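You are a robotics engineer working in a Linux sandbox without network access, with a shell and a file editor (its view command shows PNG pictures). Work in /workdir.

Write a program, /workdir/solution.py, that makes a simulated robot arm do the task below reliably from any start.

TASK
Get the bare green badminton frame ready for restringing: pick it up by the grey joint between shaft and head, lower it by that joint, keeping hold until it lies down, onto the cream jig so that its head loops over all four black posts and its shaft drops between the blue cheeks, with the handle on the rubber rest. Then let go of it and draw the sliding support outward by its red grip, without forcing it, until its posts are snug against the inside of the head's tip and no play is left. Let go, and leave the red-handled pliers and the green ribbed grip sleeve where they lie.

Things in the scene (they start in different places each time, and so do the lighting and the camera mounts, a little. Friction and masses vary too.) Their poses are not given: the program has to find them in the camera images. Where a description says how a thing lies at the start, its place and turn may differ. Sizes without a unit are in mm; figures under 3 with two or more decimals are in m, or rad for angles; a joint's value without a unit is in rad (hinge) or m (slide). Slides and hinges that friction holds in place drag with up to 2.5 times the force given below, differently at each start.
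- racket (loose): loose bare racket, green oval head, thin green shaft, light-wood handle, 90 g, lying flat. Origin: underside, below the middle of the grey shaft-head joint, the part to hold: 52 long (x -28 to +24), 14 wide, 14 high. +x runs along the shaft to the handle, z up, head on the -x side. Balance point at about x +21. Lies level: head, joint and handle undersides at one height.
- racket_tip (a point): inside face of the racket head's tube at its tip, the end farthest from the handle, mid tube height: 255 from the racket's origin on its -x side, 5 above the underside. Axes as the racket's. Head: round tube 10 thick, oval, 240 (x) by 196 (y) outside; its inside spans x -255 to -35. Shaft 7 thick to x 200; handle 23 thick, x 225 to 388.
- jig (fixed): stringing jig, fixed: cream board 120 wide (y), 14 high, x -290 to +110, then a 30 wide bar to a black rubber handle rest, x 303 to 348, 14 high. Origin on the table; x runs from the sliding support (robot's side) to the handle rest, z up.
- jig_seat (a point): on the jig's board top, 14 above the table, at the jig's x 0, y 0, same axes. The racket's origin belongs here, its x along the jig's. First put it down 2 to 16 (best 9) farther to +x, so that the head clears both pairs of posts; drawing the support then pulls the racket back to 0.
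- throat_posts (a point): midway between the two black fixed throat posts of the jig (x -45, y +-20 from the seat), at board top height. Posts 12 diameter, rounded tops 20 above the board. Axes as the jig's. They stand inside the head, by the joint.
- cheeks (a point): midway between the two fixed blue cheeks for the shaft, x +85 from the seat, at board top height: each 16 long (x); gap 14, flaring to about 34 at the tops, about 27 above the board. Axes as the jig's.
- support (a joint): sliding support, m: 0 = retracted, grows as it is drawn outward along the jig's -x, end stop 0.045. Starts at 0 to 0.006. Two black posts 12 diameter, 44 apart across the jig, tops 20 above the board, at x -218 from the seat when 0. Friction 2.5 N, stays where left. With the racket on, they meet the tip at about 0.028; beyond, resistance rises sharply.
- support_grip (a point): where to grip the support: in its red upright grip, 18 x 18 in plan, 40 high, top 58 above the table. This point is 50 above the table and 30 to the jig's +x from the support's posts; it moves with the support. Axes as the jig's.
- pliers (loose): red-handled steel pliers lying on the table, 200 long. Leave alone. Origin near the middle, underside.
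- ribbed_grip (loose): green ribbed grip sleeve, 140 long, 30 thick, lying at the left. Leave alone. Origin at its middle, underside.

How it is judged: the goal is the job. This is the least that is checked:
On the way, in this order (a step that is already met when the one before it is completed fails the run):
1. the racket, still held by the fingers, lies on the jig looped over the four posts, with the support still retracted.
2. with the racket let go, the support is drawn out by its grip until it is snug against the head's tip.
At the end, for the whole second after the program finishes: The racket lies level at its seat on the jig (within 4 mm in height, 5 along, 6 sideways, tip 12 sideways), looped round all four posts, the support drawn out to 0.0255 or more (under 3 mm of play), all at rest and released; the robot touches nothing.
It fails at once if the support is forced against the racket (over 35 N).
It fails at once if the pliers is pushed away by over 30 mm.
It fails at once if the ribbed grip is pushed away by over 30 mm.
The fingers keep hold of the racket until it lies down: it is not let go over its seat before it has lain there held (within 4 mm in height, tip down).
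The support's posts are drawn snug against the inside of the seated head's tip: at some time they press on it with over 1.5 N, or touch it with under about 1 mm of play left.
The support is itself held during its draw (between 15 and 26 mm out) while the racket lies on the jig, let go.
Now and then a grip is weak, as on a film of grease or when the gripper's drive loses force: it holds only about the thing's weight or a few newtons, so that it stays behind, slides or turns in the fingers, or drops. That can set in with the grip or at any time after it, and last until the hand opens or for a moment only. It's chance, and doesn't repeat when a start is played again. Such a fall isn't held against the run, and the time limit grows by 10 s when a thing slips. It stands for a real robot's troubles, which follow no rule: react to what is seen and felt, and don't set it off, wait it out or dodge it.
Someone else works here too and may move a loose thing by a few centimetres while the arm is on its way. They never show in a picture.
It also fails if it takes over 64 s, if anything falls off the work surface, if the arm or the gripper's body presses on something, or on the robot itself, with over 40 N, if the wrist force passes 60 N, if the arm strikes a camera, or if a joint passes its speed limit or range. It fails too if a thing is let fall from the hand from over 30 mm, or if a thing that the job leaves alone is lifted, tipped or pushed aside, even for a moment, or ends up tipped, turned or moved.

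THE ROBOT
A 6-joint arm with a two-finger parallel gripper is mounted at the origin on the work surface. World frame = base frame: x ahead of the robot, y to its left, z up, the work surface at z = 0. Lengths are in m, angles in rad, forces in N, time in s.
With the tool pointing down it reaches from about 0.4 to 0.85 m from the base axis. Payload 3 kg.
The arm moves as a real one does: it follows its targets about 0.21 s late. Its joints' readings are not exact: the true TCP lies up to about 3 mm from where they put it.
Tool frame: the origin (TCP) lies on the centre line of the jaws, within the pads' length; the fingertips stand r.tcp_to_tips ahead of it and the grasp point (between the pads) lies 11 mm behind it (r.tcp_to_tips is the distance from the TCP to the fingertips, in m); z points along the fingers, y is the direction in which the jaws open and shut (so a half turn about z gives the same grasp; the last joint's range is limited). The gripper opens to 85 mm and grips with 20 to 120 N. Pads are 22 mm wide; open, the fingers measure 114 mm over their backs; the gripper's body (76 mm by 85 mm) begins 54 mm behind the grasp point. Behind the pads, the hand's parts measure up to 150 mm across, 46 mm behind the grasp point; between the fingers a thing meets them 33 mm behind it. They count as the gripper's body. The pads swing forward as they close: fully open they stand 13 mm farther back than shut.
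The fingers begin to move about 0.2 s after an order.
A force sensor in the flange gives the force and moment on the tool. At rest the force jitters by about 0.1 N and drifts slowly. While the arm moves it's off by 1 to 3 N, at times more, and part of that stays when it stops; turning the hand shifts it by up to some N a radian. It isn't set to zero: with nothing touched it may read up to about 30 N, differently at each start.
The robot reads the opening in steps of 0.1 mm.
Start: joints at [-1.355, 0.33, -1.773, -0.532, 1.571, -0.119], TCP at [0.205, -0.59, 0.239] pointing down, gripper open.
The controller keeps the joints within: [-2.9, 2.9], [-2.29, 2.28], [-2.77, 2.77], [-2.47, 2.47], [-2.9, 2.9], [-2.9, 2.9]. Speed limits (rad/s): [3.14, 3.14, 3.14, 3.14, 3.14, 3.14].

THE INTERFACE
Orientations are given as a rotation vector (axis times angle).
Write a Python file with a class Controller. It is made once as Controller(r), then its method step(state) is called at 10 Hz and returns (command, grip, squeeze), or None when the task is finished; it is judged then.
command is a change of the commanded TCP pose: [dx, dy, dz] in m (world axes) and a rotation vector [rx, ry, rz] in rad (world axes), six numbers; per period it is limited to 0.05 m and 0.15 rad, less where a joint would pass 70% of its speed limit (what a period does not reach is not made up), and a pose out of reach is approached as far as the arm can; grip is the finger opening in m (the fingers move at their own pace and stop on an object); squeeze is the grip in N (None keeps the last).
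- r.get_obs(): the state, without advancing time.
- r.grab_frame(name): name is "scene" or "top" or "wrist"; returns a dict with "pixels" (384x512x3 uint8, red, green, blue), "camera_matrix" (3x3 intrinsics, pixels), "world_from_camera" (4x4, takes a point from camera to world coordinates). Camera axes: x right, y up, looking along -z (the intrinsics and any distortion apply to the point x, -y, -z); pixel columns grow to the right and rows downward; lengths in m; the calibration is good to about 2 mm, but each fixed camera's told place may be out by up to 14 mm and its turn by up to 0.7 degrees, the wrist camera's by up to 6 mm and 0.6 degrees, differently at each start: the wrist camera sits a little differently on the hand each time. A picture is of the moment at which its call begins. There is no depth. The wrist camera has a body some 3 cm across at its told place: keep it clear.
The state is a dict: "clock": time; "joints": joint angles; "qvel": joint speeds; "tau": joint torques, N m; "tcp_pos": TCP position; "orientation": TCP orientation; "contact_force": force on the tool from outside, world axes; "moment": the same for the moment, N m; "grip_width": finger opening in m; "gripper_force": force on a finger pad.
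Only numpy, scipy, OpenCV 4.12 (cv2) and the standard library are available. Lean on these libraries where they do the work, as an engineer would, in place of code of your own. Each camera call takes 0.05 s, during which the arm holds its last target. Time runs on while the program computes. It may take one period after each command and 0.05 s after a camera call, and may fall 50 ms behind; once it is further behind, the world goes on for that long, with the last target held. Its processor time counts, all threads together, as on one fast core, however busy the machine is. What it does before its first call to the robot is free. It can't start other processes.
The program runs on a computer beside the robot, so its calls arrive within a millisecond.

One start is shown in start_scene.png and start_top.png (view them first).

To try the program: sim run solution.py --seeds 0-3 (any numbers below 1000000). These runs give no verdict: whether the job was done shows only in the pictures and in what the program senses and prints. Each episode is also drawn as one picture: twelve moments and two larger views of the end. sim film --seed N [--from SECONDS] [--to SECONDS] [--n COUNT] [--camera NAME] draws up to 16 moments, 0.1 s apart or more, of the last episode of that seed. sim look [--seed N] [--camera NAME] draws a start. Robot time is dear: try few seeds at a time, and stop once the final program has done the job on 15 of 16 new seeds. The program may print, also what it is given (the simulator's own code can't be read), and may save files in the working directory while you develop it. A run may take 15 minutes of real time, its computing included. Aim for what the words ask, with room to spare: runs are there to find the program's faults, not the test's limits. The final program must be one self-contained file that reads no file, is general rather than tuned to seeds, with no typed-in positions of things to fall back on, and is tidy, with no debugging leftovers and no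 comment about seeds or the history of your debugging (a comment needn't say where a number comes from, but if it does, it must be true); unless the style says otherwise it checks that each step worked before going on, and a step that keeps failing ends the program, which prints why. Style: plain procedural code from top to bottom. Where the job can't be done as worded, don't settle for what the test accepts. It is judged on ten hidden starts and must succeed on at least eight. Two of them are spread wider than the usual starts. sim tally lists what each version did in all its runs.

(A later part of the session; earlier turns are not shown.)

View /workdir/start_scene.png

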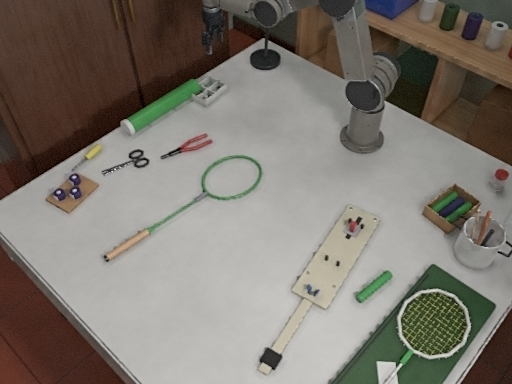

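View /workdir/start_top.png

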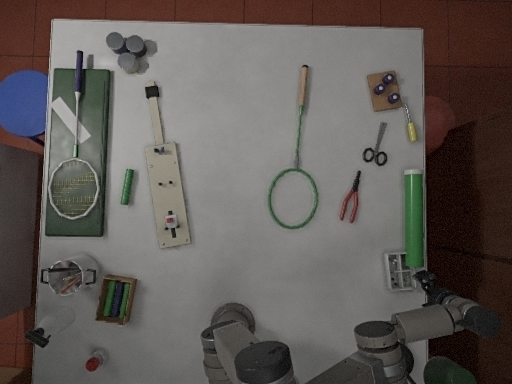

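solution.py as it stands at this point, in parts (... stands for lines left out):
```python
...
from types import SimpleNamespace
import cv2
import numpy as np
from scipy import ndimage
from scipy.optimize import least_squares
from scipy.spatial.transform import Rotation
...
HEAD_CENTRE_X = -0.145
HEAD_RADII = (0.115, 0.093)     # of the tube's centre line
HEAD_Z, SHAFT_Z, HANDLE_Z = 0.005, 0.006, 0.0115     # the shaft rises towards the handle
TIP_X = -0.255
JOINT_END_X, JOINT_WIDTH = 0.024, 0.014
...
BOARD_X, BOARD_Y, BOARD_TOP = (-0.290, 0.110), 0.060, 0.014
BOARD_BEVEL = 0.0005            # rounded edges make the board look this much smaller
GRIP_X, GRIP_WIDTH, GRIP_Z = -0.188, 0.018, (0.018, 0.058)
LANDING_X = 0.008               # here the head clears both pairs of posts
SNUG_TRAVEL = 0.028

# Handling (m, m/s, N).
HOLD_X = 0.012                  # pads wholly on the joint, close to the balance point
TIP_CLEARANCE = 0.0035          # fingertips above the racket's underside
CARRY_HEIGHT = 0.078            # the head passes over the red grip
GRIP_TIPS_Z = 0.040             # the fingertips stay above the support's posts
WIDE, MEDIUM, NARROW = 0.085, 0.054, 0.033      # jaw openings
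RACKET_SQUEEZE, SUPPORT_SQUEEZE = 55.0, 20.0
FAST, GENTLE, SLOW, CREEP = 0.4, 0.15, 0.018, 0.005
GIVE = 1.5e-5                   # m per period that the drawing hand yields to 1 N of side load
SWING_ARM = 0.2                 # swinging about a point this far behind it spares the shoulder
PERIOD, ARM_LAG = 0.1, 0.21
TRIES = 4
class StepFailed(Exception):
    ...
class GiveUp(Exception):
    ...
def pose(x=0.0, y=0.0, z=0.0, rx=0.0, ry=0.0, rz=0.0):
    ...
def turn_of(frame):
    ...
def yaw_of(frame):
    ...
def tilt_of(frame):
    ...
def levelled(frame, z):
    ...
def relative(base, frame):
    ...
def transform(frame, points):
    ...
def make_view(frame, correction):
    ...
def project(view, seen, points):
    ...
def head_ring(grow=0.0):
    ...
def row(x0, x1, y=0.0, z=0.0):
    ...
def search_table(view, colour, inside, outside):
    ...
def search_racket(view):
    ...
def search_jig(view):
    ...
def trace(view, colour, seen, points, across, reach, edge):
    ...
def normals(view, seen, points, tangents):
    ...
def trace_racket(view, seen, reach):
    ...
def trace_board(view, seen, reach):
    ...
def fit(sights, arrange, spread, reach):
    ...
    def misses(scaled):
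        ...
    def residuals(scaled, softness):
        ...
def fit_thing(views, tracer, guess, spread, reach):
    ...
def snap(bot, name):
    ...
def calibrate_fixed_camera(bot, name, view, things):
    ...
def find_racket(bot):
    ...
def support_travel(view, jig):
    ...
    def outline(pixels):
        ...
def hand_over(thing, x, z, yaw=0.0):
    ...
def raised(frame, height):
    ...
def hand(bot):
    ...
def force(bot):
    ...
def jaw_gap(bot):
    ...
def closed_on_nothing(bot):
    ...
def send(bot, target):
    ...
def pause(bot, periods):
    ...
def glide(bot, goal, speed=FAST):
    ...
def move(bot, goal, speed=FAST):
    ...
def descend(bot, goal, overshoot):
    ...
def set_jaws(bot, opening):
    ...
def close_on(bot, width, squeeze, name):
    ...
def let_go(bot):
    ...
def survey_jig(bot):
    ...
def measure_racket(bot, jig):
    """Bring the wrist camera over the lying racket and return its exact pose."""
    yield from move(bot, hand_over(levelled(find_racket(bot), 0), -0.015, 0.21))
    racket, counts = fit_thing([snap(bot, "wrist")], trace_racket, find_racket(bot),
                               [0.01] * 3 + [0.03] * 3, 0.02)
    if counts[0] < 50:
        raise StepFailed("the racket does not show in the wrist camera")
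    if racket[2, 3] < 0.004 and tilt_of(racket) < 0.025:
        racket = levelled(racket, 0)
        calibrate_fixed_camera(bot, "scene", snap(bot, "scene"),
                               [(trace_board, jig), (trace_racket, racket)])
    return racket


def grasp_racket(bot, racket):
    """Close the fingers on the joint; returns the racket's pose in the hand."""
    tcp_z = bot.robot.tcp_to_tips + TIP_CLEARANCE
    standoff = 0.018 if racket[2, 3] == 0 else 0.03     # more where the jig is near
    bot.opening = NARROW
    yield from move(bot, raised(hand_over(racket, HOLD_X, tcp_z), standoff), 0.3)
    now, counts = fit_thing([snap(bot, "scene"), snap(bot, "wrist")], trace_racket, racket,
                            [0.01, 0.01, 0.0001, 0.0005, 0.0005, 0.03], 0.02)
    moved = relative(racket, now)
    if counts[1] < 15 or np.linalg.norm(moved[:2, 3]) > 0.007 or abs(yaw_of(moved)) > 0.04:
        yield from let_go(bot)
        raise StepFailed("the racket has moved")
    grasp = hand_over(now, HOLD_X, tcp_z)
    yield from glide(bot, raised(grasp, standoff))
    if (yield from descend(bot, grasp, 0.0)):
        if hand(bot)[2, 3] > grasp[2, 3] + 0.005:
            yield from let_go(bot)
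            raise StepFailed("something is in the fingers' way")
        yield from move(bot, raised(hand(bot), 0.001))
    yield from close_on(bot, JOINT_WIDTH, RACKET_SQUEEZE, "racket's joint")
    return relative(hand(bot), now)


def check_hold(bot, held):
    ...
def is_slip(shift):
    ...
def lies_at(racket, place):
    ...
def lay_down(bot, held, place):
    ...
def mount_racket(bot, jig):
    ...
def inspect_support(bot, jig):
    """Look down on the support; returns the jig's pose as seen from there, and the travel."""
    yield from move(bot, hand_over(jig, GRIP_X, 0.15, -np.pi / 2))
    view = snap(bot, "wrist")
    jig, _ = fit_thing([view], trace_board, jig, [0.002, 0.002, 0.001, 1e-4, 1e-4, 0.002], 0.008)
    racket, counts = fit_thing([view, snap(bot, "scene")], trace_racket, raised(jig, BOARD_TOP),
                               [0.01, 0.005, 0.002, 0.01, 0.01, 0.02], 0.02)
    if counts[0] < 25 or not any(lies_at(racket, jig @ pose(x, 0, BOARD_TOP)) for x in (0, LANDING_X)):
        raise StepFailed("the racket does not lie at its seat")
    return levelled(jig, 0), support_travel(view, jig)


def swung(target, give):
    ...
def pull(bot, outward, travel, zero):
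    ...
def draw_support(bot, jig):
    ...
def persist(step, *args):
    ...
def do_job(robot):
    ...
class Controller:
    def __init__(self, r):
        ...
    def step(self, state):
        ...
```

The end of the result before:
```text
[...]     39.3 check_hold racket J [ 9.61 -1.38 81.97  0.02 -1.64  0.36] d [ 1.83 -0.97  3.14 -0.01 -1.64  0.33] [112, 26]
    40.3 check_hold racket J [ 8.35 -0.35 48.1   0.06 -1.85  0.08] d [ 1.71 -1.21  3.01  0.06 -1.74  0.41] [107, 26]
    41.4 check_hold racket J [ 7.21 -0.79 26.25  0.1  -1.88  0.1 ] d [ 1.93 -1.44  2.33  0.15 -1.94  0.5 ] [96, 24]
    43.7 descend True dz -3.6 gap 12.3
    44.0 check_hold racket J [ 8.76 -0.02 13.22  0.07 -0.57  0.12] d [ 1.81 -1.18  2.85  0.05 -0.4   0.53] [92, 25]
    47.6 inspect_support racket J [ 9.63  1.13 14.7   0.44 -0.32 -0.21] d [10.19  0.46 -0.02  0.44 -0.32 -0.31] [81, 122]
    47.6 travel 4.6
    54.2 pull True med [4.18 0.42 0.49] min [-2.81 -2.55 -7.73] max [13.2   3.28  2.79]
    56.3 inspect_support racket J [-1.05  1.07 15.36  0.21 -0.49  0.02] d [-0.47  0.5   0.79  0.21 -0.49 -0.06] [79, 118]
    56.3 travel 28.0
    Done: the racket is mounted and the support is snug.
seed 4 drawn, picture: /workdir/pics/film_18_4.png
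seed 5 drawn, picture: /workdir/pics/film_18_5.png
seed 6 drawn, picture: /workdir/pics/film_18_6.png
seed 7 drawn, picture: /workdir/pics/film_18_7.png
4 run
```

```bash
cd /workdir; cat > dev/t5.py <<'E'
import sys,pickle;sys.path.insert(0,'.')
from solution import *
np.set_printoptions(precision=2,suppress=True,linewidth=200)
six=lambda T:np.r_[T[:3,3]*1e3,np.degrees(turn_of(T))]
ims=[]
for nm,t,p in(('631_224',22.3,[3.9,-43,13,2.7,0,3.65]),('621_265',29.8,[16.8,-58.4,22,19.1,3.9,2]),('572_273',22.8,[30,-110,7,5.8,.9,.4]),('637_150',21.6,[7.4,-92.5,10,7.4,1.4,1.8])):
    J,F,S=pickle.load(open(f'dev/log_{nm}.pkl','rb'))
    g=lambda n,t:min((f for f in F if f[1]==n),key=lambda f:abs(f[0]-t))
    V=lambda n:make_view(*g(n,t)[2:])
    G=J@pose(*np.array(p[:3])/1e3,*np.radians(p[3:]))
    for ns in(['scene'],['wrist','scene'],['wrist']):
        T,n=fit_thing([V(k) for k in ns],trace_racket,G,[.01]*3+[.03]*3,.02);print(nm,ns,six(relative(J,T)),n)
    v=V('wrist');seen=relative(v.camera,T);pts,a,f=trace_racket(v,seen,.002)
    im=cv2.resize(g('wrist',t)[2]['pixels'][...,::-1],None,fx=1.5,fy=1.5)
    for q,h in zip(project(v,seen,pts),f): cv2.line(im,tuple(((q+.5)*1.5).astype(int)),tuple(((q+.5+(h-q)*12)*1.5).astype(int)),(0,0,255),2)
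    ims.append(im)
cv2.imwrite('dev/m.png',np.vstack([np.hstack(ims[:2]),np.hstack(ims[2:])]))
E
python3 dev/t5.py
```

View /workdir/dev/m.png

```text
631_224 ['scene'] [ -0.05 -46.33   5.89   3.2   -0.27   3.69] [119]
631_224 ['wrist', 'scene'] [  4.45 -43.17  14.16   2.73   0.23   3.65] [85, 123]
631_224 ['wrist'] [  3.9  -43.08  10.81   2.68   1.48   3.65] [85]
621_265 ['scene'] [  9.56 -65.77   6.96  19.36   4.     1.78] [133]
621_265 ['wrist', 'scene'] [ 17.16 -58.41  23.13  19.4    3.39   2.15] [72, 133]
621_265 ['wrist'] [ 16.73 -58.44  21.93  19.06   3.99   2.06] [72]
572_273 ['scene'] [  24.9  -115.08   -3.15    6.17    0.96    0.39] [144]
572_273 ['wrist', 'scene'] [  30.36 -110.49    7.55    6.28    0.66    0.52] [79, 144]
572_273 ['wrist'] [  30.16 -110.48    6.9     5.75    0.87    0.44] [79]
637_150 ['scene'] [  1.04 -97.11  -0.98   7.71   1.1    1.89] [142]
637_150 ['wrist', 'scene'] [  7.26 -92.5    9.37   7.6    1.45   1.78] [88, 142]
637_150 ['wrist'] [  7.36 -92.53   9.9    7.34   1.39   1.75] [88]
```

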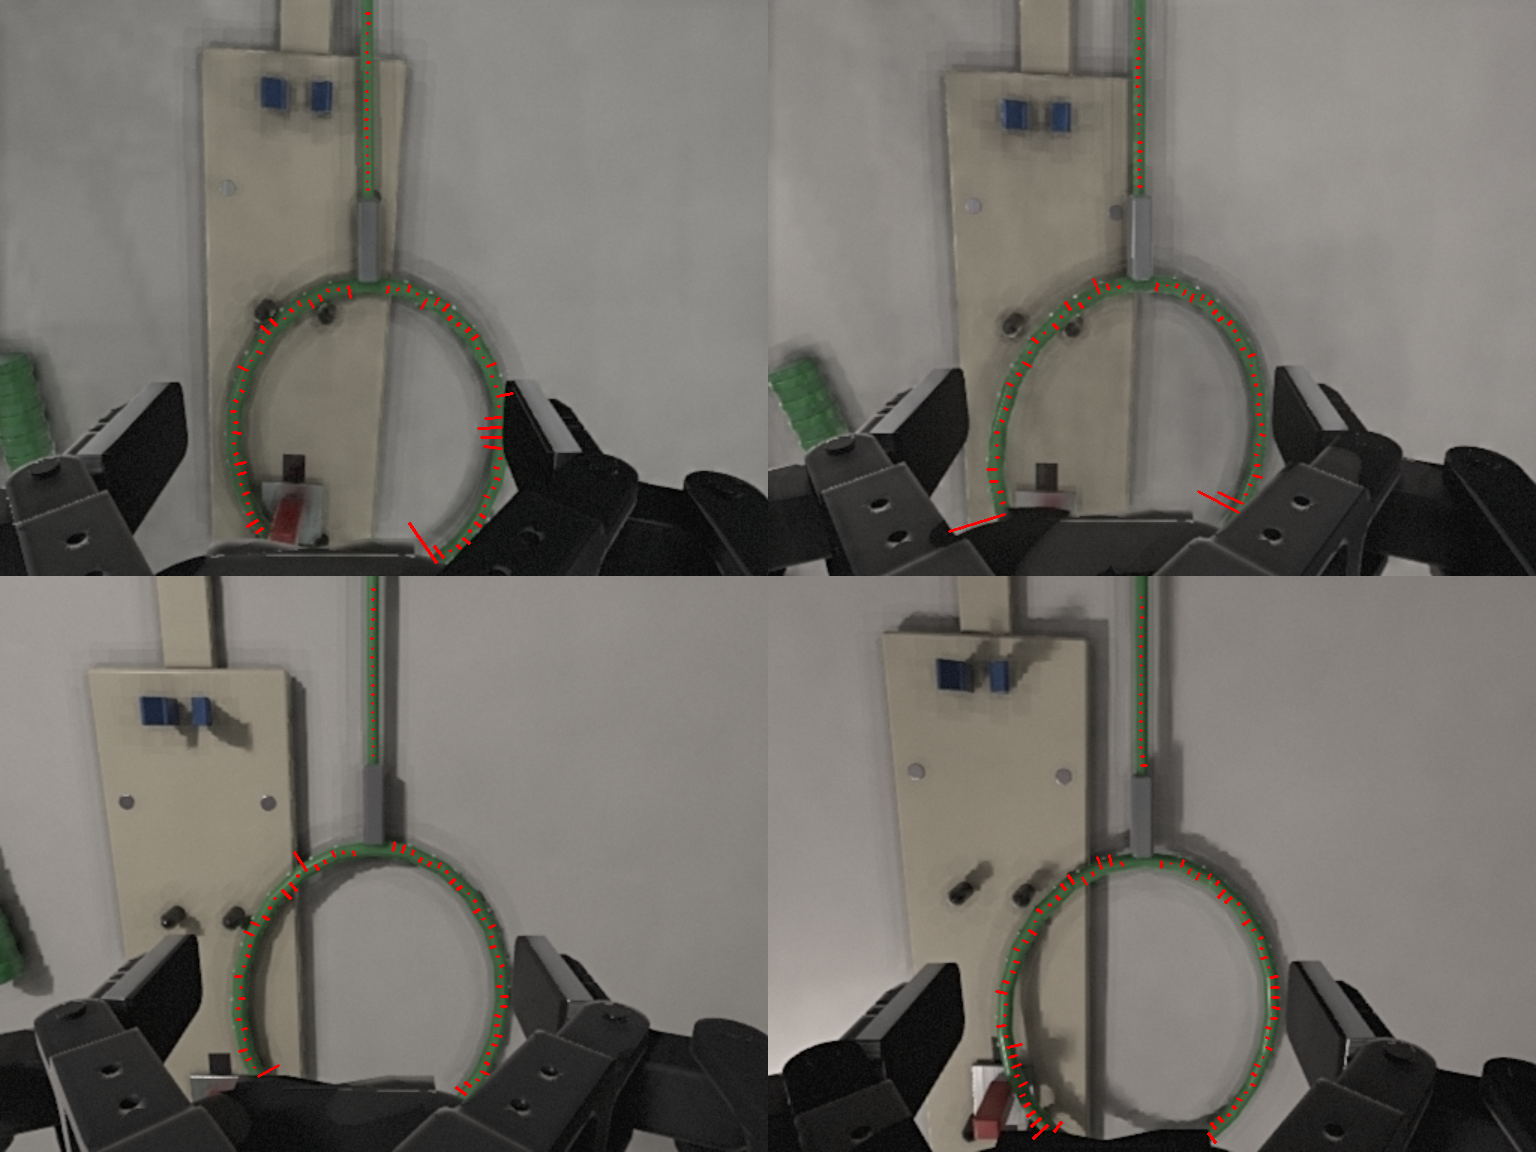

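```bash
cd /workdir; python3 - <<'E'
exec(open('dev/ed.py').read())
a=s.index('    yield from move(bot, hand_over(levelled(find_racket');b=s.index('def grasp_racket')
rep(s[a:b],'''    rough = find_racket(bot)
    yield from move(bot, hand_over(levelled(rough, max(rough[2, 3], 0)), -0.045, 0.21))
    rough = find_racket(bot)        # it may have been moved meanwhile
    wrist, scene = snap(bot, "wrist"), snap(bot, "scene")
    spread = [0.01] * 3 + [0.03] * 3
    racket, counts = fit_thing([wrist], trace_racket, rough, spread, 0.02)
    if counts[0] < 50:
        raise StepFailed("the racket does not show in the wrist camera")
    if racket[2, 3] > 0.004 or tilt_of(racket) > 0.025:     # propped up on something
        return fit_thing([wrist, scene], trace_racket, racket, spread, 0.01)[0]
    racket = levelled(racket, 0)
    calibrate_fixed_camera(bot, "scene", scene, [(trace_board, jig), (trace_racket, racket)])
    return racket


''')
rep("0.018 if racket[2, 3] == 0 else 0.03     # more where the jig is near","0.018 if racket[2, 3] < 0.001 else 0.03      # more if it has fallen on the jig")
rep("0.085, 0.054, 0.033","0.085, 0.058, 0.033")
rep('''    if counts[0] < 25 or not any(lies_at(racket, jig @ pose(x, 0, BOARD_TOP)) for x in (0, LANDING_X)):
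''','''    seats = [jig @ pose(x, 0, BOARD_TOP) for x in (LANDING_X, 0)]      # before and after the draw
    if counts[0] < 25 or not any(lies_at(racket, seat) for seat in seats):
''')
E
cat > dev/drop2.py <<'E'

# ---- fault injection: lose the racket over its seat, and the support's grip late in the draw
_C2=Controller
class Controller(_C2):
    left=0;a=0;b=0;n=0
    def step(s,st):
        o=_C2.step(s,st)
        if o is not None:
            nm=G.states[-1][2]
            if 'lay_down' in nm and not s.a:
                p=relative(G.jig,G.bot.target)[:3,3]
                if abs(p[1])<0.004 and (int(G.jig[0,3]*100)%2 or p[2]<.07): s.a=1;s.left=2;L('INJECT',p)
            if 'pull' in nm:
                s.n+=1
                if s.n==(15 if int(G.jig[0,3]*100)%2 else 27): s.left=3;L('INJECT pull')
        if s.left and o is not None: s.left-=1;return o[0],0.024,o[2]
        return o
E
cat solution.py dev/hooks.py dev/drop2.py > dev/dbg_drop.py; sim run dev/dbg_drop.py --seeds 8-10
```

```bash
cd /workdir; cat solution.py
```

```text
seed 8: ran (60.39 s, 1.34 s of it while the program computed)
  peaks (forces smoothed over 0.04 s; joint_speed as a share of its limit): {'wrist_N': 24.64, 'joint_speed': 0.41}; upsets: ['racket was moved 16 mm at 12.1 s']
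  printed:
    8.3 jig [641.34 235.29   0.     0.     0.     7.21] wrist [ 3.16  2.72  2.41 -0.25  0.38  0.38]
    11.6 measure_racket racket J [-100.46 -515.5    -0.72    0.05    0.57  -12.1 ] d [-2.37 -4.78 -6.93 -1.19  0.6  -0.32] [98]
    13.4 grasp_racket racket J [ -88.34 -503.4     0.17    0.      0.    -11.99] d [ 9.32 14.37  0.17  0.    0.    0.11] [140, 27]
    mount_racket failed: the racket has moved.
    16.4 measure_racket racket J [ -89.87 -503.62   -0.66    0.08    0.55  -12.06] d [-2.73 -4.53 -6.34 -1.14  0.88 -0.33] [101]
    18.2 grasp_racket racket J [ -88.76 -503.47    0.13    0.01   -0.01  -11.92] d [ 1.05  0.37  0.13  0.01 -0.01  0.15] [138, 29]
    19.9 descend False dz 1.6 gap 33.0
    21.3 check_hold racket J [ -88.   -504.62   20.64    0.14   -0.06  -11.92] d [ 0.69 -0.83  0.73  0.14 -0.02  0.  ] [130, 27]
    25.2 check_hold racket J [ 9.53 -1.5  80.84  0.18 -0.57  0.17] d [ 1.57 -1.3   2.25  0.1  -0.51  0.18] [105, 27]
    25.4 INJECT [0.02 0.   0.06]
    mount_racket failed: the racket slipped out of the fingers.
    29.0 measure_racket racket J [ 9.98  0.86 14.21 -0.16  0.23 -0.25] d [-1.11 -0.28 -0.49 -1.05  0.47  0.11] [101]
    29.0 measure_racket racket J [10.01  0.85 14.49  0.16  0.12 -0.21] d [ 0.03 -0.02  0.28  0.33 -0.11  0.04] [101, 115]
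    30.7 grasp_racket racket J [10.78  0.76 14.54  0.17  0.1   0.1 ] d [ 0.77 -0.08  0.06  0.   -0.02  0.31] [94, 31]
    33.0 descend False dz 1.6 gap 33.0
    34.4 check_hold racket J [12.75 -0.57 36.48  0.24 -0.81  0.28] d [ 1.   -1.44  1.54  0.06 -0.8   0.18] [104, 26]
    36.0 check_hold racket J [ 9.57 -1.37 81.09  0.15 -0.67  0.21] d [ 1.31 -1.26  1.94  0.11 -0.58  0.11] [110, 27]
    37.0 check_hold racket J [ 8.41 -1.64 46.62  0.03 -0.67 -0.09] d [ 1.31 -1.26  1.82  0.03 -0.6   0.13] [103, 27]
    38.1 check_hold racket J [ 7.22 -0.41 25.02  0.07 -0.74 -0.01] d [ 1.33 -1.37  0.86  0.09 -0.77  0.12] [83, 26]
    39.6 descend True dz 0.5 gap 11.9
    39.9 check_hold racket J [ 8.64 -0.08 15.58  0.07 -0.49 -0.04] d [ 1.25 -1.22  1.13  0.06 -0.3   0.09] [83, 26]
    43.5 inspect_support racket J [ 8.41  0.23 15.3   0.36 -0.27 -0.28] d [ 8.83  0.94  0.48  0.36 -0.27 -0.26] [82, 123]
    43.5 travel 0.4
    49.2 INJECT pull
    49.5 pull False med [ 2.76 -0.95  0.28] min [-2.48 -2.51 -0.83] max [3.12 2.7  3.91]
    51.6 inspect_support racket J [-0.33  0.05 16.18  0.17 -0.55  0.06] d [ 0.07  0.69  1.23  0.17 -0.55  0.05] [77, 120]
    51.6 travel 27.0
    draw_support failed: the support is not snug (drawn 27.0 mm).
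    51.9 inspect_support racket J [-0.27  0.04 16.15  0.2  -0.54  0.06] d [ 0.07  0.76  0.96  0.2  -0.54 -0.01] [78, 118]
    51.9 travel 27.2
    56.8 pull True med [2.76 0.72 0.44] min [ -2.    -2.13 -15.08] max [18.76  3.58  3.67]
    59.0 inspect_support racket J [-0.93  0.03 16.13  0.19 -0.51  0.03] d [-0.73  0.76  0.4   0.19 -0.51 -0.01] [77, 120]
    59.0 travel 28.2
    Done: the racket is mounted and the support is snug.
seed 9: ran (57.83 s, 1.38 s of it while the program computed)
  peaks (forces smoothed over 0.04 s; joint_speed as a share of its limit): {'wrist_N': 17.12, 'joint_speed': 0.41}; upsets: ['racket was moved 22 mm at 11.6 s']
  printed:
    8.1 jig [597.66 206.32   0.     0.     0.     7.02] wrist [-0.5   1.15  0.64 -0.42  0.37  0.08]
    11.1 measure_racket racket J [  20.4  -429.47    1.18    0.04   -0.16   20.91] d [-5.96 -3.3  -8.71 -0.75  1.5  -0.65] [102]
    12.9 grasp_racket racket J [   0.6  -437.49    0.07    0.     -0.     20.96] d [-21.36  -0.42   0.07   0.    -0.     0.05] [95, 34]
    mount_racket failed: the racket has moved.
    16.0 measure_racket racket J [   0.13 -437.83    1.22    0.15   -0.14   20.96] d [-5.24 -3.74 -7.59 -0.73  1.02 -0.43] [102]
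    17.8 grasp_racket racket J [   0.58 -437.57    0.08    0.      0.     20.99] d [0.52 0.08 0.08 0.   0.   0.03] [104, 29]
    19.5 descend False dz 1.6 gap 33.0
    20.9 check_hold racket J [   2.58 -438.7    22.37    0.08   -0.05   21.12] d [ 1.25 -1.49  2.48  0.09 -0.05  0.13] [95, 27]
    23.7 INJECT [ 0.02 -0.    0.09]
    mount_racket failed: the racket slipped out of the fingers.
    27.2 measure_racket racket J [ 8.21  0.48 16.41 -0.01 -0.52 -0.06] d [-0.67 -0.31  1.28 -0.39 -0.56 -0.01] [100]
    27.2 measure_racket racket J [ 8.17  0.58 15.34  0.38 -0.27  0.05] d [-0.04  0.1  -1.07  0.39  0.25  0.11] [100, 117]
    28.9 grasp_racket racket J [ 8.6   0.43 15.35  0.39 -0.28  0.24] d [ 0.43 -0.14  0.01  0.   -0.01  0.19] [103, 29]
    31.2 descend False dz 1.6 gap 33.0
    32.7 check_hold racket J [ 9.   -0.9  35.09  0.41 -0.43  0.42] d [ 0.1  -1.36 -0.2   0.02 -0.14  0.18] [95, 24]
    34.2 check_hold racket J [ 7.35 -2.17 77.25  0.05 -0.01  0.13] d [-0.8  -1.28 -1.77  0.01  0.05  0.15] [103, 26]
    35.2 check_hold racket J [ 9.37 -0.34 46.52  0.02 -0.2  -0.02] d [-0.17 -1.22 -0.5   0.02 -0.05  0.14] [100, 26]
    36.3 check_hold racket J [ 8.69 -0.41 25.55  0.04 -0.25  0.08] d [ 0.39 -1.4   0.11  0.05 -0.18  0.23] [90, 24]
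    37.6 descend True dz 1.3 gap 11.9
    37.9 check_hold racket J [ 8.08 -0.38 15.39  0.09 -0.56 -0.02] d [ 0.31 -1.34  0.09  0.1  -0.46  0.13] [88, 25]
    41.5 inspect_support racket J [ 8.22  0.08 15.31  0.24 -0.23 -0.33] d [ 9.24  0.77  0.92  0.24 -0.23 -0.3 ] [82, 124]
    41.5 travel 0.0
    46.2 INJECT pull
    46.5 pull False med [ 2.78 -3.82  0.1 ] min [-2.23 -6.36 -0.38] max [3.34 0.57 5.17]
    48.7 inspect_support racket J [ 6.99  0.03 15.47 -0.02 -0.16 -0.29] d [ 7.6   1.17  0.31 -0.02 -0.16 -0.21] [80, 122]
    48.7 travel 19.8
    draw_support failed: the support is not snug (drawn 19.8 mm).
    49.2 inspect_support racket J [ 7.01  0.05 15.46  0.08 -0.16 -0.28] d [ 7.97  0.99  0.99  0.08 -0.16 -0.21] [79, 122]
    49.2 travel 19.6
    54.3 pull True med [ 2.99 -0.24 -1.1 ] min [ -2.18  -1.33 -10.43] max [13.18  3.11  1.41]
    56.5 inspect_support racket J [-1.08  0.04 15.61  0.03 -0.23 -0.31] d [-0.29  0.97  0.69  0.03 -0.23 -0.34] [74, 118]
    56.5 travel 28.4
    Done: the racket is mounted and the support is snug.
seed 10: ran (55.04 s, 0.99 s of it while the program computed)
  peaks (forces smoothed over 0.04 s; joint_speed as a share of its limit): {'wrist_N': 19.4, 'joint_speed': 0.42}
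  printed:
    8.0 jig [667.86 116.62   0.     0.     0.    -5.44] wrist [ 3.78  2.07  6.44 -0.05 -0.14 -0.  ]
    11.0 measure_racket racket J [ -50.49 -391.44   -0.65    0.13    0.31   27.34] d [-5.93 -2.49 -7.33 -0.98  0.84 -0.27] [100]
    12.8 grasp_racket racket J [ -50.47 -391.07    0.09    0.     -0.01   27.33] d [ 0.18  0.32  0.09  0.   -0.01 -0.01] [102, 31]
    14.5 descend False dz 1.6 gap 33.0
    15.9 check_hold racket J [ -49.09 -391.68   20.81    0.02   -0.11   27.5 ] d [ 0.74 -0.91  0.91  0.01 -0.1   0.17] [94, 27]
    19.3 check_hold racket J [ 8.67 -1.6  78.76  0.01 -0.39  0.2 ] d [ 0.69 -1.16  0.02  0.02 -0.31  0.2 ] [115, 27]
    19.5 INJECT [0.02 0.   0.06]
    mount_racket failed: the racket slipped out of the fingers.
    23.1 measure_racket racket J [10.53  2.14 11.63 -0.07  0.45 -0.24] d [-1.89 -0.74 -2.73 -1.75  0.    0.2 ] [101]
    23.1 measure_racket racket J [10.65  2.07 13.13  0.43  0.06 -0.18] d [ 0.11 -0.08  1.5   0.5  -0.39  0.06] [99, 121]
    24.8 grasp_racket racket J [10.15  2.19 13.15  0.44  0.03 -0.1 ] d [-0.5   0.12  0.02  0.   -0.02  0.08] [107, 31]
    27.1 descend False dz 0.7 gap 33.0
    28.5 check_hold racket J [11.2   0.8  33.34  0.47 -1.01  0.33] d [-0.13 -1.57 -0.37  0.02 -0.91  0.44] [110, 28]
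    30.2 check_hold racket J [ 8.66 -1.11 79.58 -0.06 -0.6   0.26] d [ 0.47 -1.19  0.64 -0.07 -0.51  0.2 ] [115, 27]
    31.2 check_hold racket J [ 8.24 -1.37 44.88 -0.06 -0.75  0.11] d [ 0.3  -1.39  0.08 -0.05 -0.68  0.37] [111, 26]
    32.3 check_hold racket J [ 7.06 -0.48 23.55 -0.08 -0.69 -0.  ] d [ 0.52 -1.53 -0.29 -0.05 -0.77  0.35] [105, 26]
    34.1 descend True dz -1.2 gap 12.0
    34.4 check_hold racket J [ 8.73 -0.07 12.77  0.07 -0.68 -0.02] d [ 0.41 -1.4  -0.3   0.06 -0.51  0.34] [100, 27]
    38.0 inspect_support racket J [10.82  1.44 15.02  0.14 -0.29 -0.3 ] d [11.21  1.33  0.22  0.14 -0.29 -0.36] [82, 120]
    38.0 travel 2.6
    43.8 INJECT pull
    44.1 pull False med [ 5.26 -0.5  -0.39] min [-2.33 -2.62 -3.  ] max [5.78 1.66 3.07]
    46.2 inspect_support racket J [ 0.56  1.06 15.19 -0.01 -0.31  0.07] d [ 1.03  1.16  0.3  -0.01 -0.31  0.06] [79, 117]
    46.2 travel 26.4
    draw_support failed: the support is not snug (drawn 26.4 mm).
    46.5 inspect_support racket J [ 0.61  1.07 15.13 -0.03 -0.27  0.08] d [ 1.28  0.9   0.88 -0.03 -0.27  0.06] [79, 121]
    46.5 travel 26.2
    51.5 pull True med [ 5.26  0.03 -1.88] min [-3.53 -1.31 -7.04] max [17.83  4.28  2.66]
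    53.7 inspect_support racket J [-0.95  1.12 15.14 -0.08 -0.29  0.08] d [-0.25  0.64  1.16 -0.08 -0.29  0.04] [77, 122]
    53.7 travel 28.2
    Done: the racket is mounted and the support is snug.
seed 8 drawn, picture: /workdir/pics/film_21_8.png
seed 9 drawn, picture: /workdir/pics/film_21_9.png
seed 10 drawn, picture: /workdir/pics/film_21_10.png
3 run
```

```text
"""Mount the bare badminton frame on the stringing jig and draw the support snug.

The job is the generator do_job at the bottom: each `yield` is one control period.
The fixed cameras find things roughly, the wrist camera measures them, the scene camera
watches how the racket hangs in the hand, and the force sensor ends every move into contact.
"""
from types import SimpleNamespace

import cv2
import numpy as np
from scipy import ndimage
from scipy.optimize import least_squares
from scipy.spatial.transform import Rotation

cv2.setNumThreads(1)

# Racket, in its own frame (m).
HEAD_CENTRE_X = -0.145
HEAD_RADII = (0.115, 0.093)     # of the tube's centre line
HEAD_Z, SHAFT_Z, HANDLE_Z = 0.005, 0.006, 0.0115     # the shaft rises towards the handle
TIP_X = -0.255
JOINT_END_X, JOINT_WIDTH = 0.024, 0.014

# Jig, in its own frame (m).
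BOARD_X, BOARD_Y, BOARD_TOP = (-0.290, 0.110), 0.060, 0.014
BOARD_BEVEL = 0.0005            # rounded edges make the board look this much smaller
GRIP_X, GRIP_WIDTH, GRIP_Z = -0.188, 0.018, (0.018, 0.058)
LANDING_X = 0.008               # here the head clears both pairs of posts
SNUG_TRAVEL = 0.028

# Handling (m, m/s, N).
HOLD_X = 0.012                  # pads wholly on the joint, close to the balance point
TIP_CLEARANCE = 0.0035          # fingertips above the racket's underside
CARRY_HEIGHT = 0.078            # the head passes over the red grip
GRIP_TIPS_Z = 0.040             # the fingertips stay above the support's posts
WIDE, MEDIUM, NARROW = 0.085, 0.058, 0.033      # jaw openings
RACKET_SQUEEZE, SUPPORT_SQUEEZE = 55.0, 20.0
FAST, GENTLE, SLOW, CREEP = 0.4, 0.15, 0.018, 0.005
GIVE = 1.5e-5                   # m per period that the drawing hand yields to 1 N of side load
SWING_ARM = 0.2                 # swinging about a point this far behind it spares the shoulder
PERIOD, ARM_LAG = 0.1, 0.21
TRIES = 4


class StepFailed(Exception):
    """A step did not have its intended result; it can be tried again."""


class GiveUp(Exception):
    """The job cannot go on."""


# ---------------------------------------------------------------- poses (4x4)

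def pose(x=0.0, y=0.0, z=0.0, rx=0.0, ry=0.0, rz=0.0):
    """Pose from a position and a rotation vector."""
    out = np.eye(4)
    out[:3, :3] = cv2.Rodrigues(np.array([rx, ry, rz], float))[0]
    out[:3, 3] = x, y, z
    return out


def turn_of(frame):
    return Rotation.from_matrix(frame[:3, :3]).as_rotvec()


def yaw_of(frame):
    return np.arctan2(frame[1, 0], frame[0, 0])


def tilt_of(frame):
    return np.arccos(min(1.0, abs(frame[2, 2])))


def levelled(frame, z):
    """Upright pose at height z with the frame's place and heading."""
    return pose(frame[0, 3], frame[1, 3], z, rz=yaw_of(frame))


def relative(base, frame):
    return np.linalg.solve(base, frame)


def transform(frame, points):
    return np.asarray(points) @ frame[:3, :3].T + frame[:3, 3]


# ---------------------------------------------------------------- pictures

def make_view(frame, correction):
    """Camera geometry plus brightness-free maps of the colours of interest."""
    rgb = cv2.GaussianBlur(frame["pixels"].astype(np.float32), (0, 0), 0.6)
    sample = rgb[48:-48:6, 64:-64:6].reshape(-1, 3)
    sample = sample[sample.sum(1) >= np.percentile(sample.sum(1), 30)] + 1
    table = np.median(sample / sample.mean(1, keepdims=True), axis=0)
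    r, g, b = cv2.split(rgb / table)
    light = cv2.GaussianBlur((r + g + b) / 3, (0, 0), 2.0) + 20
    return SimpleNamespace(
        lens=frame["camera_matrix"] @ np.diag([1.0, -1.0, -1.0]),
        camera=frame["world_from_camera"] @ correction,
        green=np.clip((g - np.maximum(r, b)) / light / 0.25, 0, 1),
        wood=np.clip((r - np.maximum(g, b)) / light / 0.15, 0, 1),
        red=(r - np.maximum(g, b)) / light > 0.25,
        cream=np.clip((np.minimum(r, g) - b - np.abs(r - g) / 2) / light / 0.1, 0, 1))


def project(view, seen, points):
    """Pixels of a thing's points; seen is the thing's pose in the camera's frame."""
    rays = transform(seen, points) @ view.lens.T
    return rays[:, :2] / np.maximum(rays[:, 2:], 1e-3)


def head_ring(grow=0.0):
    angle = np.linspace(0, 2 * np.pi, 90, endpoint=False)
    return np.c_[HEAD_CENTRE_X + (HEAD_RADII[0] + grow) * np.cos(angle),
                 (HEAD_RADII[1] + grow) * np.sin(angle), np.full(90, HEAD_Z)]


def row(x0, x1, y=0.0, z=0.0):
    return np.linspace((x0, y, z), (x1, y, z), round((x1 - x0) / 0.005))


def search_table(view, colour, inside, outside):
    """Score and rough pose of a flat shape, coloured at `inside` and not at `outside`."""
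    cell, corner, half = 0.005, np.array([-0.1, -0.95]), 80
    grid = np.array([[cell, 0, corner[0]], [0, cell, corner[1]], [0, 0, 0.01], [0, 0, 1]])
    plan = cv2.warpPerspective(colour, view.lens @ np.linalg.inv(view.camera)[:3] @ grid,
                               (290, 380), flags=cv2.WARP_INVERSE_MAP | cv2.INTER_LINEAR)
    plan = cv2.GaussianBlur(plan, (0, 0), 1.0)
    best = (-1.0, None)
    for yaw in np.radians(np.arange(-90, 91, 3)):
        stencil = np.zeros((2 * half + 1, 2 * half + 1), np.float32)
        for points, sign in ((inside, 1), (outside, -1)):
            cells = np.rint(transform(pose(rz=yaw), points) / cell).astype(int) + half
            np.add.at(stencil, (cells[:, 1], cells[:, 0]), sign / len(points))
        _, score, _, where = cv2.minMaxLoc(cv2.matchTemplate(plan, stencil, cv2.TM_CCORR))
        if score > best[0]:
            best = (score, pose(*(corner + (np.array(where) + half) * cell), rz=yaw))
    return best


def search_racket(view):
    inside = np.r_[head_ring(), row(0.03, 0.22)]
    outside = np.r_[head_ring(0.02), head_ring(-0.02), row(0.03, 0.22, 0.02), row(0.03, 0.22, -0.02)]
    return search_table(view, view.green, inside, outside)


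def search_jig(view):
    inside = np.r_[row(-0.28, 0.1, 0.05), row(-0.28, 0.1, -0.05), row(0.11, 0.3)]
    left = np.r_[row(-0.35, -0.3, 0.03), row(-0.3, 0.12, 0.075), row(0.12, 0.3, 0.04)]
    return search_table(view, view.cream, inside, np.r_[left, left * (1, -1, 1)])


def trace(view, colour, seen, points, across, reach, edge):
    """Find a coloured line (or a coloured area's edge) within `reach` of each model point.

    `across` holds the unit pixel directions in which to look. Returns the points for which
    something was found, their directions, and the pixels found.
    """
    pixels = project(view, seen, points)
    depth = max(-np.median(transform(seen, points)[:, 2]), 0.1)
    span = int(view.lens[0, 0] * (reach + 0.006) / depth) + 3
    steps = np.arange(-span, span + 1)
    probes = (pixels[:, None] + steps[None, :, None] * across[:, None]).astype(np.float32)
    profile = cv2.remap(colour, probes, None, cv2.INTER_LINEAR, borderMode=cv2.BORDER_REPLICATE)
    if edge:
        profile = -5 * ndimage.gaussian_filter1d(profile, 1.8, order=1, mode="nearest")
    index = np.arange(len(points))
    peak = np.argmax(profile * (1 - 0.3 * np.abs(steps) / span), axis=1)
    strength = profile[index, peak]
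    excess = profile - strength[:, None] / 2
    runs, _ = ndimage.label(excess >= 0, [[0, 0, 0], [1, 1, 1], [0, 0, 0]])
    run = runs == runs[index, peak][:, None]
    weight = excess * run
    found = pixels + across * (weight @ steps / (weight.sum(1) + 1e-9))[:, None]
    in_picture = np.all((found > 8) & (found < np.array(colour.shape[::-1]) - 8), axis=1)
    good = (strength > 0.3) & ~run[:, 0] & ~run[:, -1] & in_picture
    return points[good], across[good], found[good]


def normals(view, seen, points, tangents):
    """Unit pixel directions square to a curve, to its right when seen from above."""
    along = project(view, seen, points + 0.01 * tangents) - project(view, seen, points)
    return along[:, ::-1] * (-1, 1) / (np.linalg.norm(along, axis=1, keepdims=True) + 1e-9)


def trace_racket(view, seen, reach):
    """The centre lines of head, shaft and handle, and from close by the shaft's root."""
    traces = []
    for colour, curve in ((view.green, head_ring()[2:-1]),
                          (view.green, np.linspace((0.03, 0, SHAFT_Z), (0.195, 0, HANDLE_Z), 33)),
                          (view.wood, row(0.235, 0.375, z=HANDLE_Z))):
        across = normals(view, seen, curve, np.gradient(curve, axis=0))
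        traces.append(trace(view, colour, seen, curve, across, reach, edge=False))
    eye = np.linalg.inv(seen)[:3, 3]
    if eye[0] > JOINT_END_X and np.linalg.norm(eye) < 0.25:
        root = np.linspace((0, -0.001, 0), (0, 0.001, 0), 10) + (JOINT_END_X, 0, SHAFT_Z + 0.003)
        across = normals(view, seen, root, np.array([0, -1, 0]))
        traces.append(trace(view, view.green, seen, root, across, reach, edge=True))
    return [np.vstack(part) for part in zip(*traces)]


def trace_board(view, seen, reach):
    """The board's outline: a side's lower edge if the camera faces it, else its upper edge."""
    corners = np.array([(BOARD_X[0], -BOARD_Y, 0), (BOARD_X[1], -BOARD_Y, 0),
                        (BOARD_X[1], BOARD_Y, 0), (BOARD_X[0], BOARD_Y, 0)])
    corners -= BOARD_BEVEL * np.sign(corners)
    eye = np.linalg.inv(seen)[:3, 3]
    points, tangents = [], []
    for start, end in zip(corners, np.roll(corners, -1, axis=0)):
        side = np.linspace(start, end, 40)[3:-3]
        side[:, 2] = BOARD_TOP if np.cross(end - start, eye - start)[2] > 0 else 0
        side = side[(side[:, 0] < 0) | (np.abs(side[:, 1]) > 0.022)]    # the bar joins here
        points.append(side)
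        tangents.append(np.tile(end - start, (len(side), 1)))
    points, tangents = np.vstack(points), np.vstack(tangents)
    across = normals(view, seen, points, tangents)
    return trace(view, view.cream, seen, points, across, reach, edge=True)


def fit(sights, arrange, spread, reach):
    """Fit unknowns, each expected within its `spread` of 0, to things in pictures.

    sights is a list of (view, tracer); arrange(unknowns) gives each sight's thing in its
    camera's frame. Returns the unknowns and each sight's count of well-matched points.
    """
    spread = np.asarray(spread)

    def misses(scaled):
        return [np.sum((project(view, seen, points) - found) * across, axis=1)
                for (view, _), seen, (points, across, found)
                in zip(sights, arrange(scaled * spread), traces)]

    def residuals(scaled, softness):
        """Pixel misses, flattened so that hidden stretches cannot pull, and the expectations."""
        return np.r_[softness * np.arctan(np.concatenate(misses(scaled)) / softness), scaled / 2]

    scaled = np.zeros(len(spread))
    for look, softness in ((reach, 15.0), (reach * 0.6, 5.0), (reach * 0.3, 2.0), (0.002, 1.0)):
        traces = [tracer(view, seen, look)
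                  for (view, tracer), seen in zip(sights, arrange(scaled * spread))]
        scaled = least_squares(residuals, scaled, args=(softness,), max_nfev=20, ftol=1e-4).x
    return scaled * spread, [int(np.sum(np.abs(miss) < 1.5)) for miss in misses(scaled)]


def fit_thing(views, tracer, guess, spread, reach):
    """A thing's pose near a guess, and each view's count of points that bear it out."""
    shift, counts = fit([(view, tracer) for view in views],
                        lambda p: [relative(view.camera, guess @ pose(*p)) for view in views],
                        spread, reach)
    return guess @ pose(*shift), counts


def snap(bot, name):
    return make_view(bot.robot.grab_frame(name), bot.corrections[name])


def calibrate_fixed_camera(bot, name, view, things):
    """Correct a fixed camera so that it sees each (tracer, pose) where the wrist camera did."""
    shift, counts = fit([(view, tracer) for tracer, _ in things],
                        lambda p: [relative(view.camera @ pose(*p), thing) for _, thing in things],
                        [0.008] * 3 + [0.006] * 3, 0.035)
    if min(counts) >= 50:
        bot.corrections[name] = bot.corrections[name] @ pose(*shift)


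def find_racket(bot):
    """The racket's pose to within some millimetres, wherever it lies, from the fixed cameras."""
    views = [snap(bot, "scene"), snap(bot, "top")]
    fits = [fit_thing(views, trace_racket, search_racket(view)[1], [0.02] * 3 + [0.08] * 3, 0.035)
            for view in views]
    racket, counts = max(fits, key=lambda result: sum(result[1]))
    if sum(counts) < 60:
        raise StepFailed("the racket is not to be seen")
    return racket


def support_travel(view, jig):
    """How far the support is drawn out, from the outline of its red grip."""
    seen = relative(view.camera, jig)
    half = (-GRIP_WIDTH / 2, GRIP_WIDTH / 2)
    box = np.array([(GRIP_X + x, y, z) for x in half for y in half for z in GRIP_Z])

    def outline(pixels):
        moments = cv2.moments(cv2.convexHull(pixels.astype(np.float32)))
        return np.array([moments["m10"], moments["m01"]]) / moments["m00"]

    travels = np.arange(-0.004, 0.049, 0.0002)
    expected = np.array([outline(project(view, seen, box - (t, 0, 0))) for t in travels])
    blobs, _ = cv2.findContours(view.red.astype(np.uint8), cv2.RETR_EXTERNAL,
                                cv2.CHAIN_APPROX_SIMPLE)
    for blob in sorted(blobs, key=cv2.contourArea, reverse=True):
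        if cv2.contourArea(blob) > 200:
            misses = np.linalg.norm(expected - outline(blob), axis=1)
            if misses.min() < 6:
                return travels[misses.argmin()]
    raise StepFailed("the support's red grip is not to be seen")


# ---------------------------------------------------------------- moving

def hand_over(thing, x, z, yaw=0.0):
    """Tool pose pointing down at a thing, with the TCP at (x, 0, z) of the thing's frame."""
    return thing @ pose(x, 0, z, rz=yaw) @ pose(rx=np.pi)


def raised(frame, height):
    return pose(z=height) @ frame


def hand(bot):
    state = bot.robot.get_obs()
    return pose(*state["tcp_pos"], *state["orientation"])


def force(bot):
    return np.array(bot.robot.get_obs()["contact_force"])


def jaw_gap(bot):
    return bot.robot.get_obs()["grip_width"]


def closed_on_nothing(bot):
    return bot.opening == 0 and jaw_gap(bot) < 0.003


def send(bot, target):
    """Spend one period with the arm's target set to a pose."""
    command = np.r_[target[:3, 3] - bot.target[:3, 3], turn_of(target @ np.linalg.inv(bot.target))]
    bot.target = target
    yield command, bot.opening, bot.squeeze


def pause(bot, periods):
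    """Hold still; returns the mean force meanwhile."""
    readings = []
    for _ in range(periods):
        yield from send(bot, bot.target)
        readings.append(force(bot))
    return np.mean(readings, axis=0)


def glide(bot, goal, speed=FAST):
    """Lead the target to a pose along a straight line, easing in and out.

    It stops short if the load is lost, so as not to come down on top of it.
    """
    start = bot.target
    shift = goal[:3, 3] - start[:3, 3]
    turn = turn_of(relative(start, goal))
    periods = max(np.linalg.norm(shift) / (speed * PERIOD), np.linalg.norm(turn) / 0.13)
    count = int(periods * np.pi / 2) + 1
    for share in (1 - np.cos(np.pi * np.arange(1, count + 1) / count)) / 2:
        if closed_on_nothing(bot):
            lead = np.clip(hand(bot)[2, 3] - bot.target[2, 3], 0, 0.04)
            yield from send(bot, raised(bot.target, lead))
            return
        yield from send(bot, pose(*shift * share) @ start @ pose(0, 0, 0, *turn * share))


def move(bot, goal, speed=FAST):
    """Glide to a pose and wait for the arm to come to rest."""
    yield from glide(bot, goal, speed)
    for _ in range(10):
        before = hand(bot)
        yield from pause(bot, 1)
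        drift = relative(before, hand(bot))
        if np.linalg.norm(drift[:3, 3]) < 0.0006 and np.linalg.norm(turn_of(drift)) < 0.002:
            break
    if np.linalg.norm(relative(bot.target, hand(bot))[:3, 3]) > 0.008:
        bot.target = hand(bot)      # out of reach: the robot's own target stopped short too


def descend(bot, goal, overshoot):
    """Feel straight down to the height of a pose and `overshoot` beyond; True on contact."""
    zero = yield from pause(bot, 1)
    for stop, speed, limit in ((0.003, SLOW, 7.0), (-overshoot, CREEP, 4.0)):
        while (left := bot.target[2, 3] - goal[2, 3] - stop) > 1e-6:
            yield from send(bot, raised(bot.target, -min(left, speed * PERIOD)))
            if force(bot)[2] - zero[2] > limit:
                yield from send(bot, raised(bot.target, speed * ARM_LAG))
                return True
    return False


def set_jaws(bot, opening):
    """Order an opening and wait until the fingers have stopped."""
    bot.opening = opening
    yield from pause(bot, 4)
    for _ in range(15):
        before = jaw_gap(bot)
        yield from pause(bot, 1)
        if abs(jaw_gap(bot) - before) < 0.0003:
            break


def close_on(bot, width, squeeze, name):
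    """Grip a part of known width, and check by opening and pad force that it is held."""
    bot.squeeze = squeeze
    yield from set_jaws(bot, 0.0)
    if abs(jaw_gap(bot) - width) > 0.004 or bot.robot.get_obs()["gripper_force"] < squeeze / 2:
        yield from let_go(bot)
        raise StepFailed(f"the fingers have no firm hold of the {name}")


def let_go(bot):
    """Open a little, rise clear, and open fully to free the wrist camera's view."""
    yield from set_jaws(bot, NARROW)
    yield from glide(bot, raised(bot.target, 0.08), 0.25)
    bot.opening = WIDE


# ---------------------------------------------------------------- the job

def survey_jig(bot):
    """Measure the jig, and with it the cameras' mounting errors, from three wrist views."""
    fixed = {name: snap(bot, name) for name in ("top", "scene")}
    score, rough = max((search_jig(view) for view in fixed.values()), key=lambda hit: hit[0])
    if score < 0.15:
        raise StepFailed("the jig is not to be seen")
    views = []
    for x, z, yaw in ((-0.085, 0.2, -np.pi / 2), (0.02, 0.23, 0), (0.035, 0.075, 0)):
        yield from move(bot, hand_over(rough, x, z, yaw))
        views.append(snap(bot, "wrist"))
    shift, counts = fit(
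        [(view, trace_board) for view in views],
        lambda p: [relative(view.camera @ pose(*p[3:]), rough @ pose(p[0], p[1], rz=p[2]))
                   for view in views],
        [0.03, 0.03, 0.1] + [0.003] * 3 + [0.005] * 3, 0.04)
    if counts[0] < 60 or min(counts) < 20:
        raise StepFailed("the jig's outline does not show in the wrist camera")
    jig = rough @ pose(shift[0], shift[1], rz=shift[2])
    bot.corrections["wrist"] = pose(*shift[3:])
    for name, view in fixed.items():
        calibrate_fixed_camera(bot, name, view, [(trace_board, jig)])
    return jig


def measure_racket(bot, jig):
    """Bring the wrist camera over the lying racket and return its exact pose."""
    rough = find_racket(bot)
    yield from move(bot, hand_over(levelled(rough, max(rough[2, 3], 0)), -0.045, 0.21))
    rough = find_racket(bot)        # it may have been moved meanwhile
    wrist, scene = snap(bot, "wrist"), snap(bot, "scene")
    spread = [0.01] * 3 + [0.03] * 3
    racket, counts = fit_thing([wrist], trace_racket, rough, spread, 0.02)
    if counts[0] < 50:
        raise StepFailed("the racket does not show in the wrist camera")
    if racket[2, 3] > 0.004 or tilt_of(racket) > 0.025:     # propped up on something
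        return fit_thing([wrist, scene], trace_racket, racket, spread, 0.01)[0]
    racket = levelled(racket, 0)
    calibrate_fixed_camera(bot, "scene", scene, [(trace_board, jig), (trace_racket, racket)])
    return racket


def grasp_racket(bot, racket):
    """Close the fingers on the joint; returns the racket's pose in the hand."""
    tcp_z = bot.robot.tcp_to_tips + TIP_CLEARANCE
    standoff = 0.018 if racket[2, 3] < 0.001 else 0.03      # more if it has fallen on the jig
    bot.opening = NARROW
    yield from move(bot, raised(hand_over(racket, HOLD_X, tcp_z), standoff), 0.3)
    now, counts = fit_thing([snap(bot, "scene"), snap(bot, "wrist")], trace_racket, racket,
                            [0.01, 0.01, 0.0001, 0.0005, 0.0005, 0.03], 0.02)
    moved = relative(racket, now)
    if counts[1] < 15 or np.linalg.norm(moved[:2, 3]) > 0.007 or abs(yaw_of(moved)) > 0.04:
        yield from let_go(bot)
        raise StepFailed("the racket has moved")
    grasp = hand_over(now, HOLD_X, tcp_z)
    yield from glide(bot, raised(grasp, standoff))
    if (yield from descend(bot, grasp, 0.0)):
        if hand(bot)[2, 3] > grasp[2, 3] + 0.005:
            yield from let_go(bot)
            raise StepFailed("something is in the fingers' way")
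        yield from move(bot, raised(hand(bot), 0.001))
    yield from close_on(bot, JOINT_WIDTH, RACKET_SQUEEZE, "racket's joint")
    return relative(hand(bot), now)


def check_hold(bot, held):
    """How the racket has shifted from its pose `held` in the hand; fails if it is lost."""
    if closed_on_nothing(bot):
        yield from let_go(bot)
        raise StepFailed("the racket slipped out of the fingers")
    expected = hand(bot) @ held
    racket, _ = fit_thing([snap(bot, "scene"), snap(bot, "wrist")], trace_racket, expected,
                          [0.01, 0.002, 0.001, 0.003, 0.1, 0.01], 0.04)
    shift = relative(expected, racket)
    shift[2, 3] = min(shift[2, 3], 0)       # it cannot hang higher than it was gripped
    return shift


def is_slip(shift):
    return np.linalg.norm(shift[:3, 3]) > 0.004 or np.linalg.norm(turn_of(shift)) > 0.03


def lies_at(racket, place):
    """Whether the racket's joint and tip are both at a place, and down."""
    points = np.array([(0, 0, 0), (TIP_X, 0, 0)])
    along, sideways, up = (transform(relative(place, racket), points) - points).T
    return abs(along[0]) < 0.007 and all(abs(sideways) < (0.005, 0.011)) and all(up < 0.004)


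def lay_down(bot, held, place):
    """Carry the racket over a place and lower it, keeping hold.

    Returns whether it lies there and whether it has slipped in the fingers.
    The hand stays upright: a racket that has tipped in the fingers is levelled by the jig.
    """
    aim = held
    for height, speed in ((CARRY_HEIGHT - BOARD_TOP, 0.3), (0.030, GENTLE), (0.010, 0.05)):
        yield from move(bot, raised(place, height) @ np.linalg.inv(aim), speed)
        shift = yield from check_hold(bot, held)
        aim = held @ levelled(shift, shift[2, 3])
    touched = yield from descend(bot, place @ np.linalg.inv(aim), 0.008)
    yield from pause(bot, 2)
    shift = yield from check_hold(bot, held)
    return touched and lies_at(hand(bot) @ held @ shift, place), is_slip(shift)


def mount_racket(bot, jig):
    """Pick the racket up, lay it over the posts, and let go of it there."""
    racket = yield from measure_racket(bot, jig)
    held = yield from grasp_racket(bot, racket)
    grasp = bot.target
    yield from move(bot, raised(grasp, 0.02), GENTLE)
    if is_slip((yield from check_hold(bot, held))):
        yield from descend(bot, grasp, 0.0)
        yield from let_go(bot)
        raise StepFailed("the racket slipped in the fingers")
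    yield from glide(bot, raised(grasp, CARRY_HEIGHT), GENTLE)
    for _ in range(2):
        seated, slipped = yield from lay_down(bot, held, jig @ pose(LANDING_X, 0, BOARD_TOP))
        if seated:
            yield from let_go(bot)
            return
        yield from glide(bot, raised(bot.target, CARRY_HEIGHT), GENTLE)
        if slipped:
            break
    yield from lay_down(bot, held, racket)      # back where it came from, for a fresh grip
    yield from let_go(bot)
    raise StepFailed("the racket did not lie down on the jig")


def inspect_support(bot, jig):
    """Look down on the support; returns the jig's pose as seen from there, and the travel."""
    yield from move(bot, hand_over(jig, GRIP_X, 0.15, -np.pi / 2))
    view = snap(bot, "wrist")
    jig, _ = fit_thing([view], trace_board, jig, [0.002, 0.002, 0.001, 1e-4, 1e-4, 0.002], 0.008)
    racket, counts = fit_thing([view, snap(bot, "scene")], trace_racket, raised(jig, BOARD_TOP),
                               [0.01, 0.005, 0.002, 0.01, 0.01, 0.02], 0.02)
    seats = [jig @ pose(x, 0, BOARD_TOP) for x in (LANDING_X, 0)]      # before and after the draw
    if counts[0] < 25 or not any(lies_at(racket, seat) for seat in seats):
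        raise StepFailed("the racket does not lie at its seat")
    return levelled(jig, 0), support_travel(view, jig)


def swung(target, give):
    """The target shifted by `give`, its vertical part as a swing from wrist and elbow.

    The shoulder sticks over small moves, and a plain vertical shift would then act backwards.
    """
    away = np.r_[target[:2, 3], 0] / np.linalg.norm(target[:2, 3])
    swing = np.cross(away, (0, 0, give[2])) / SWING_ARM
    return pose(*give) @ target @ pose(0, 0, 0, *swing @ target[:3, :3])


def pull(bot, outward, travel, zero):
    """Pull the held support until resistance rises above its own drag; True if it did."""
    gap = jaw_gap(bot)
    sliding_from = travel + 0.004
    drags = []
    while travel < SNUG_TRAVEL + 0.010:
        load = force(bot) - zero
        resistance = -load @ outward
        if abs(jaw_gap(bot) - gap) > 0.002 or np.linalg.norm(load) > 32:
            return False
        if sliding_from < travel < SNUG_TRAVEL - 0.002:
            drags.append(resistance)
        limit = min(np.median(drags[-8:]) + 4.0, 13.0) if drags else 11.0
        if resistance > limit and (zero - (yield from pause(bot, 3))) @ outward > limit:
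            return True
        advance = PERIOD * (0.012 if travel < SNUG_TRAVEL - 0.004 else 0.003)
        give = np.clip(GIVE * (load + resistance * outward), -advance / 5, advance / 5)
        yield from send(bot, pose(*advance * outward) @ swung(bot.target, give))
        travel += advance
    return False


def draw_support(bot, jig):
    """Draw the support snug, gripping it with one finger behind its grip."""
    jig, travel = yield from inspect_support(bot, jig)
    travel = np.clip(travel, 0.002, SNUG_TRAVEL - 0.003)    # so closing jams it against nothing
    outward = -jig[:3, 0]
    grasp = hand_over(jig, GRIP_X - travel, bot.robot.tcp_to_tips + GRIP_TIPS_Z, -np.pi / 2)
    bot.opening = MEDIUM
    # A joint sticks when it reverses: arrive with the joints already turning the draw's way.
    run_up = pose(*-0.010 * outward) @ raised(grasp, -0.001)
    yield from glide(bot, raised(run_up, 0.04), 0.3)
    yield from move(bot, run_up, 0.1)
    yield from move(bot, grasp, 0.05)
    zero = yield from pause(bot, 2)
    yield from close_on(bot, GRIP_WIDTH, SUPPORT_SQUEEZE, "support's grip")
    resisted = yield from pull(bot, outward, travel, zero)
    yield from let_go(bot)
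    _, travel = yield from inspect_support(bot, jig)
    if not resisted or abs(travel - SNUG_TRAVEL) > 0.0025:
        raise StepFailed(f"the support is not snug (drawn {travel * 1000:.1f} mm)")


def persist(step, *args):
    """Run a step, trying again a few times if it fails."""
    for _ in range(TRIES):
        try:
            return (yield from step(*args))
        except StepFailed as failure:
            why = str(failure)
            print(f"{step.__name__} failed: {why}.")
    raise GiveUp(f"{step.__name__} keeps failing: {why}")


def do_job(robot):
    bot = SimpleNamespace(robot=robot, opening=WIDE, squeeze=RACKET_SQUEEZE,
                          corrections={name: np.eye(4) for name in ("top", "scene", "wrist")})
    bot.target = hand(bot)
    try:
        jig = yield from persist(survey_jig, bot)
        yield from persist(mount_racket, bot, jig)
        yield from persist(draw_support, bot, jig)
        print("Done: the racket is mounted and the support is snug.")
    except GiveUp as why:
        print(f"Stopped: {why}.")


class Controller:
    def __init__(self, r):
        self.job = do_job(r)

    def step(self, state):
        return next(self.job, None)
```

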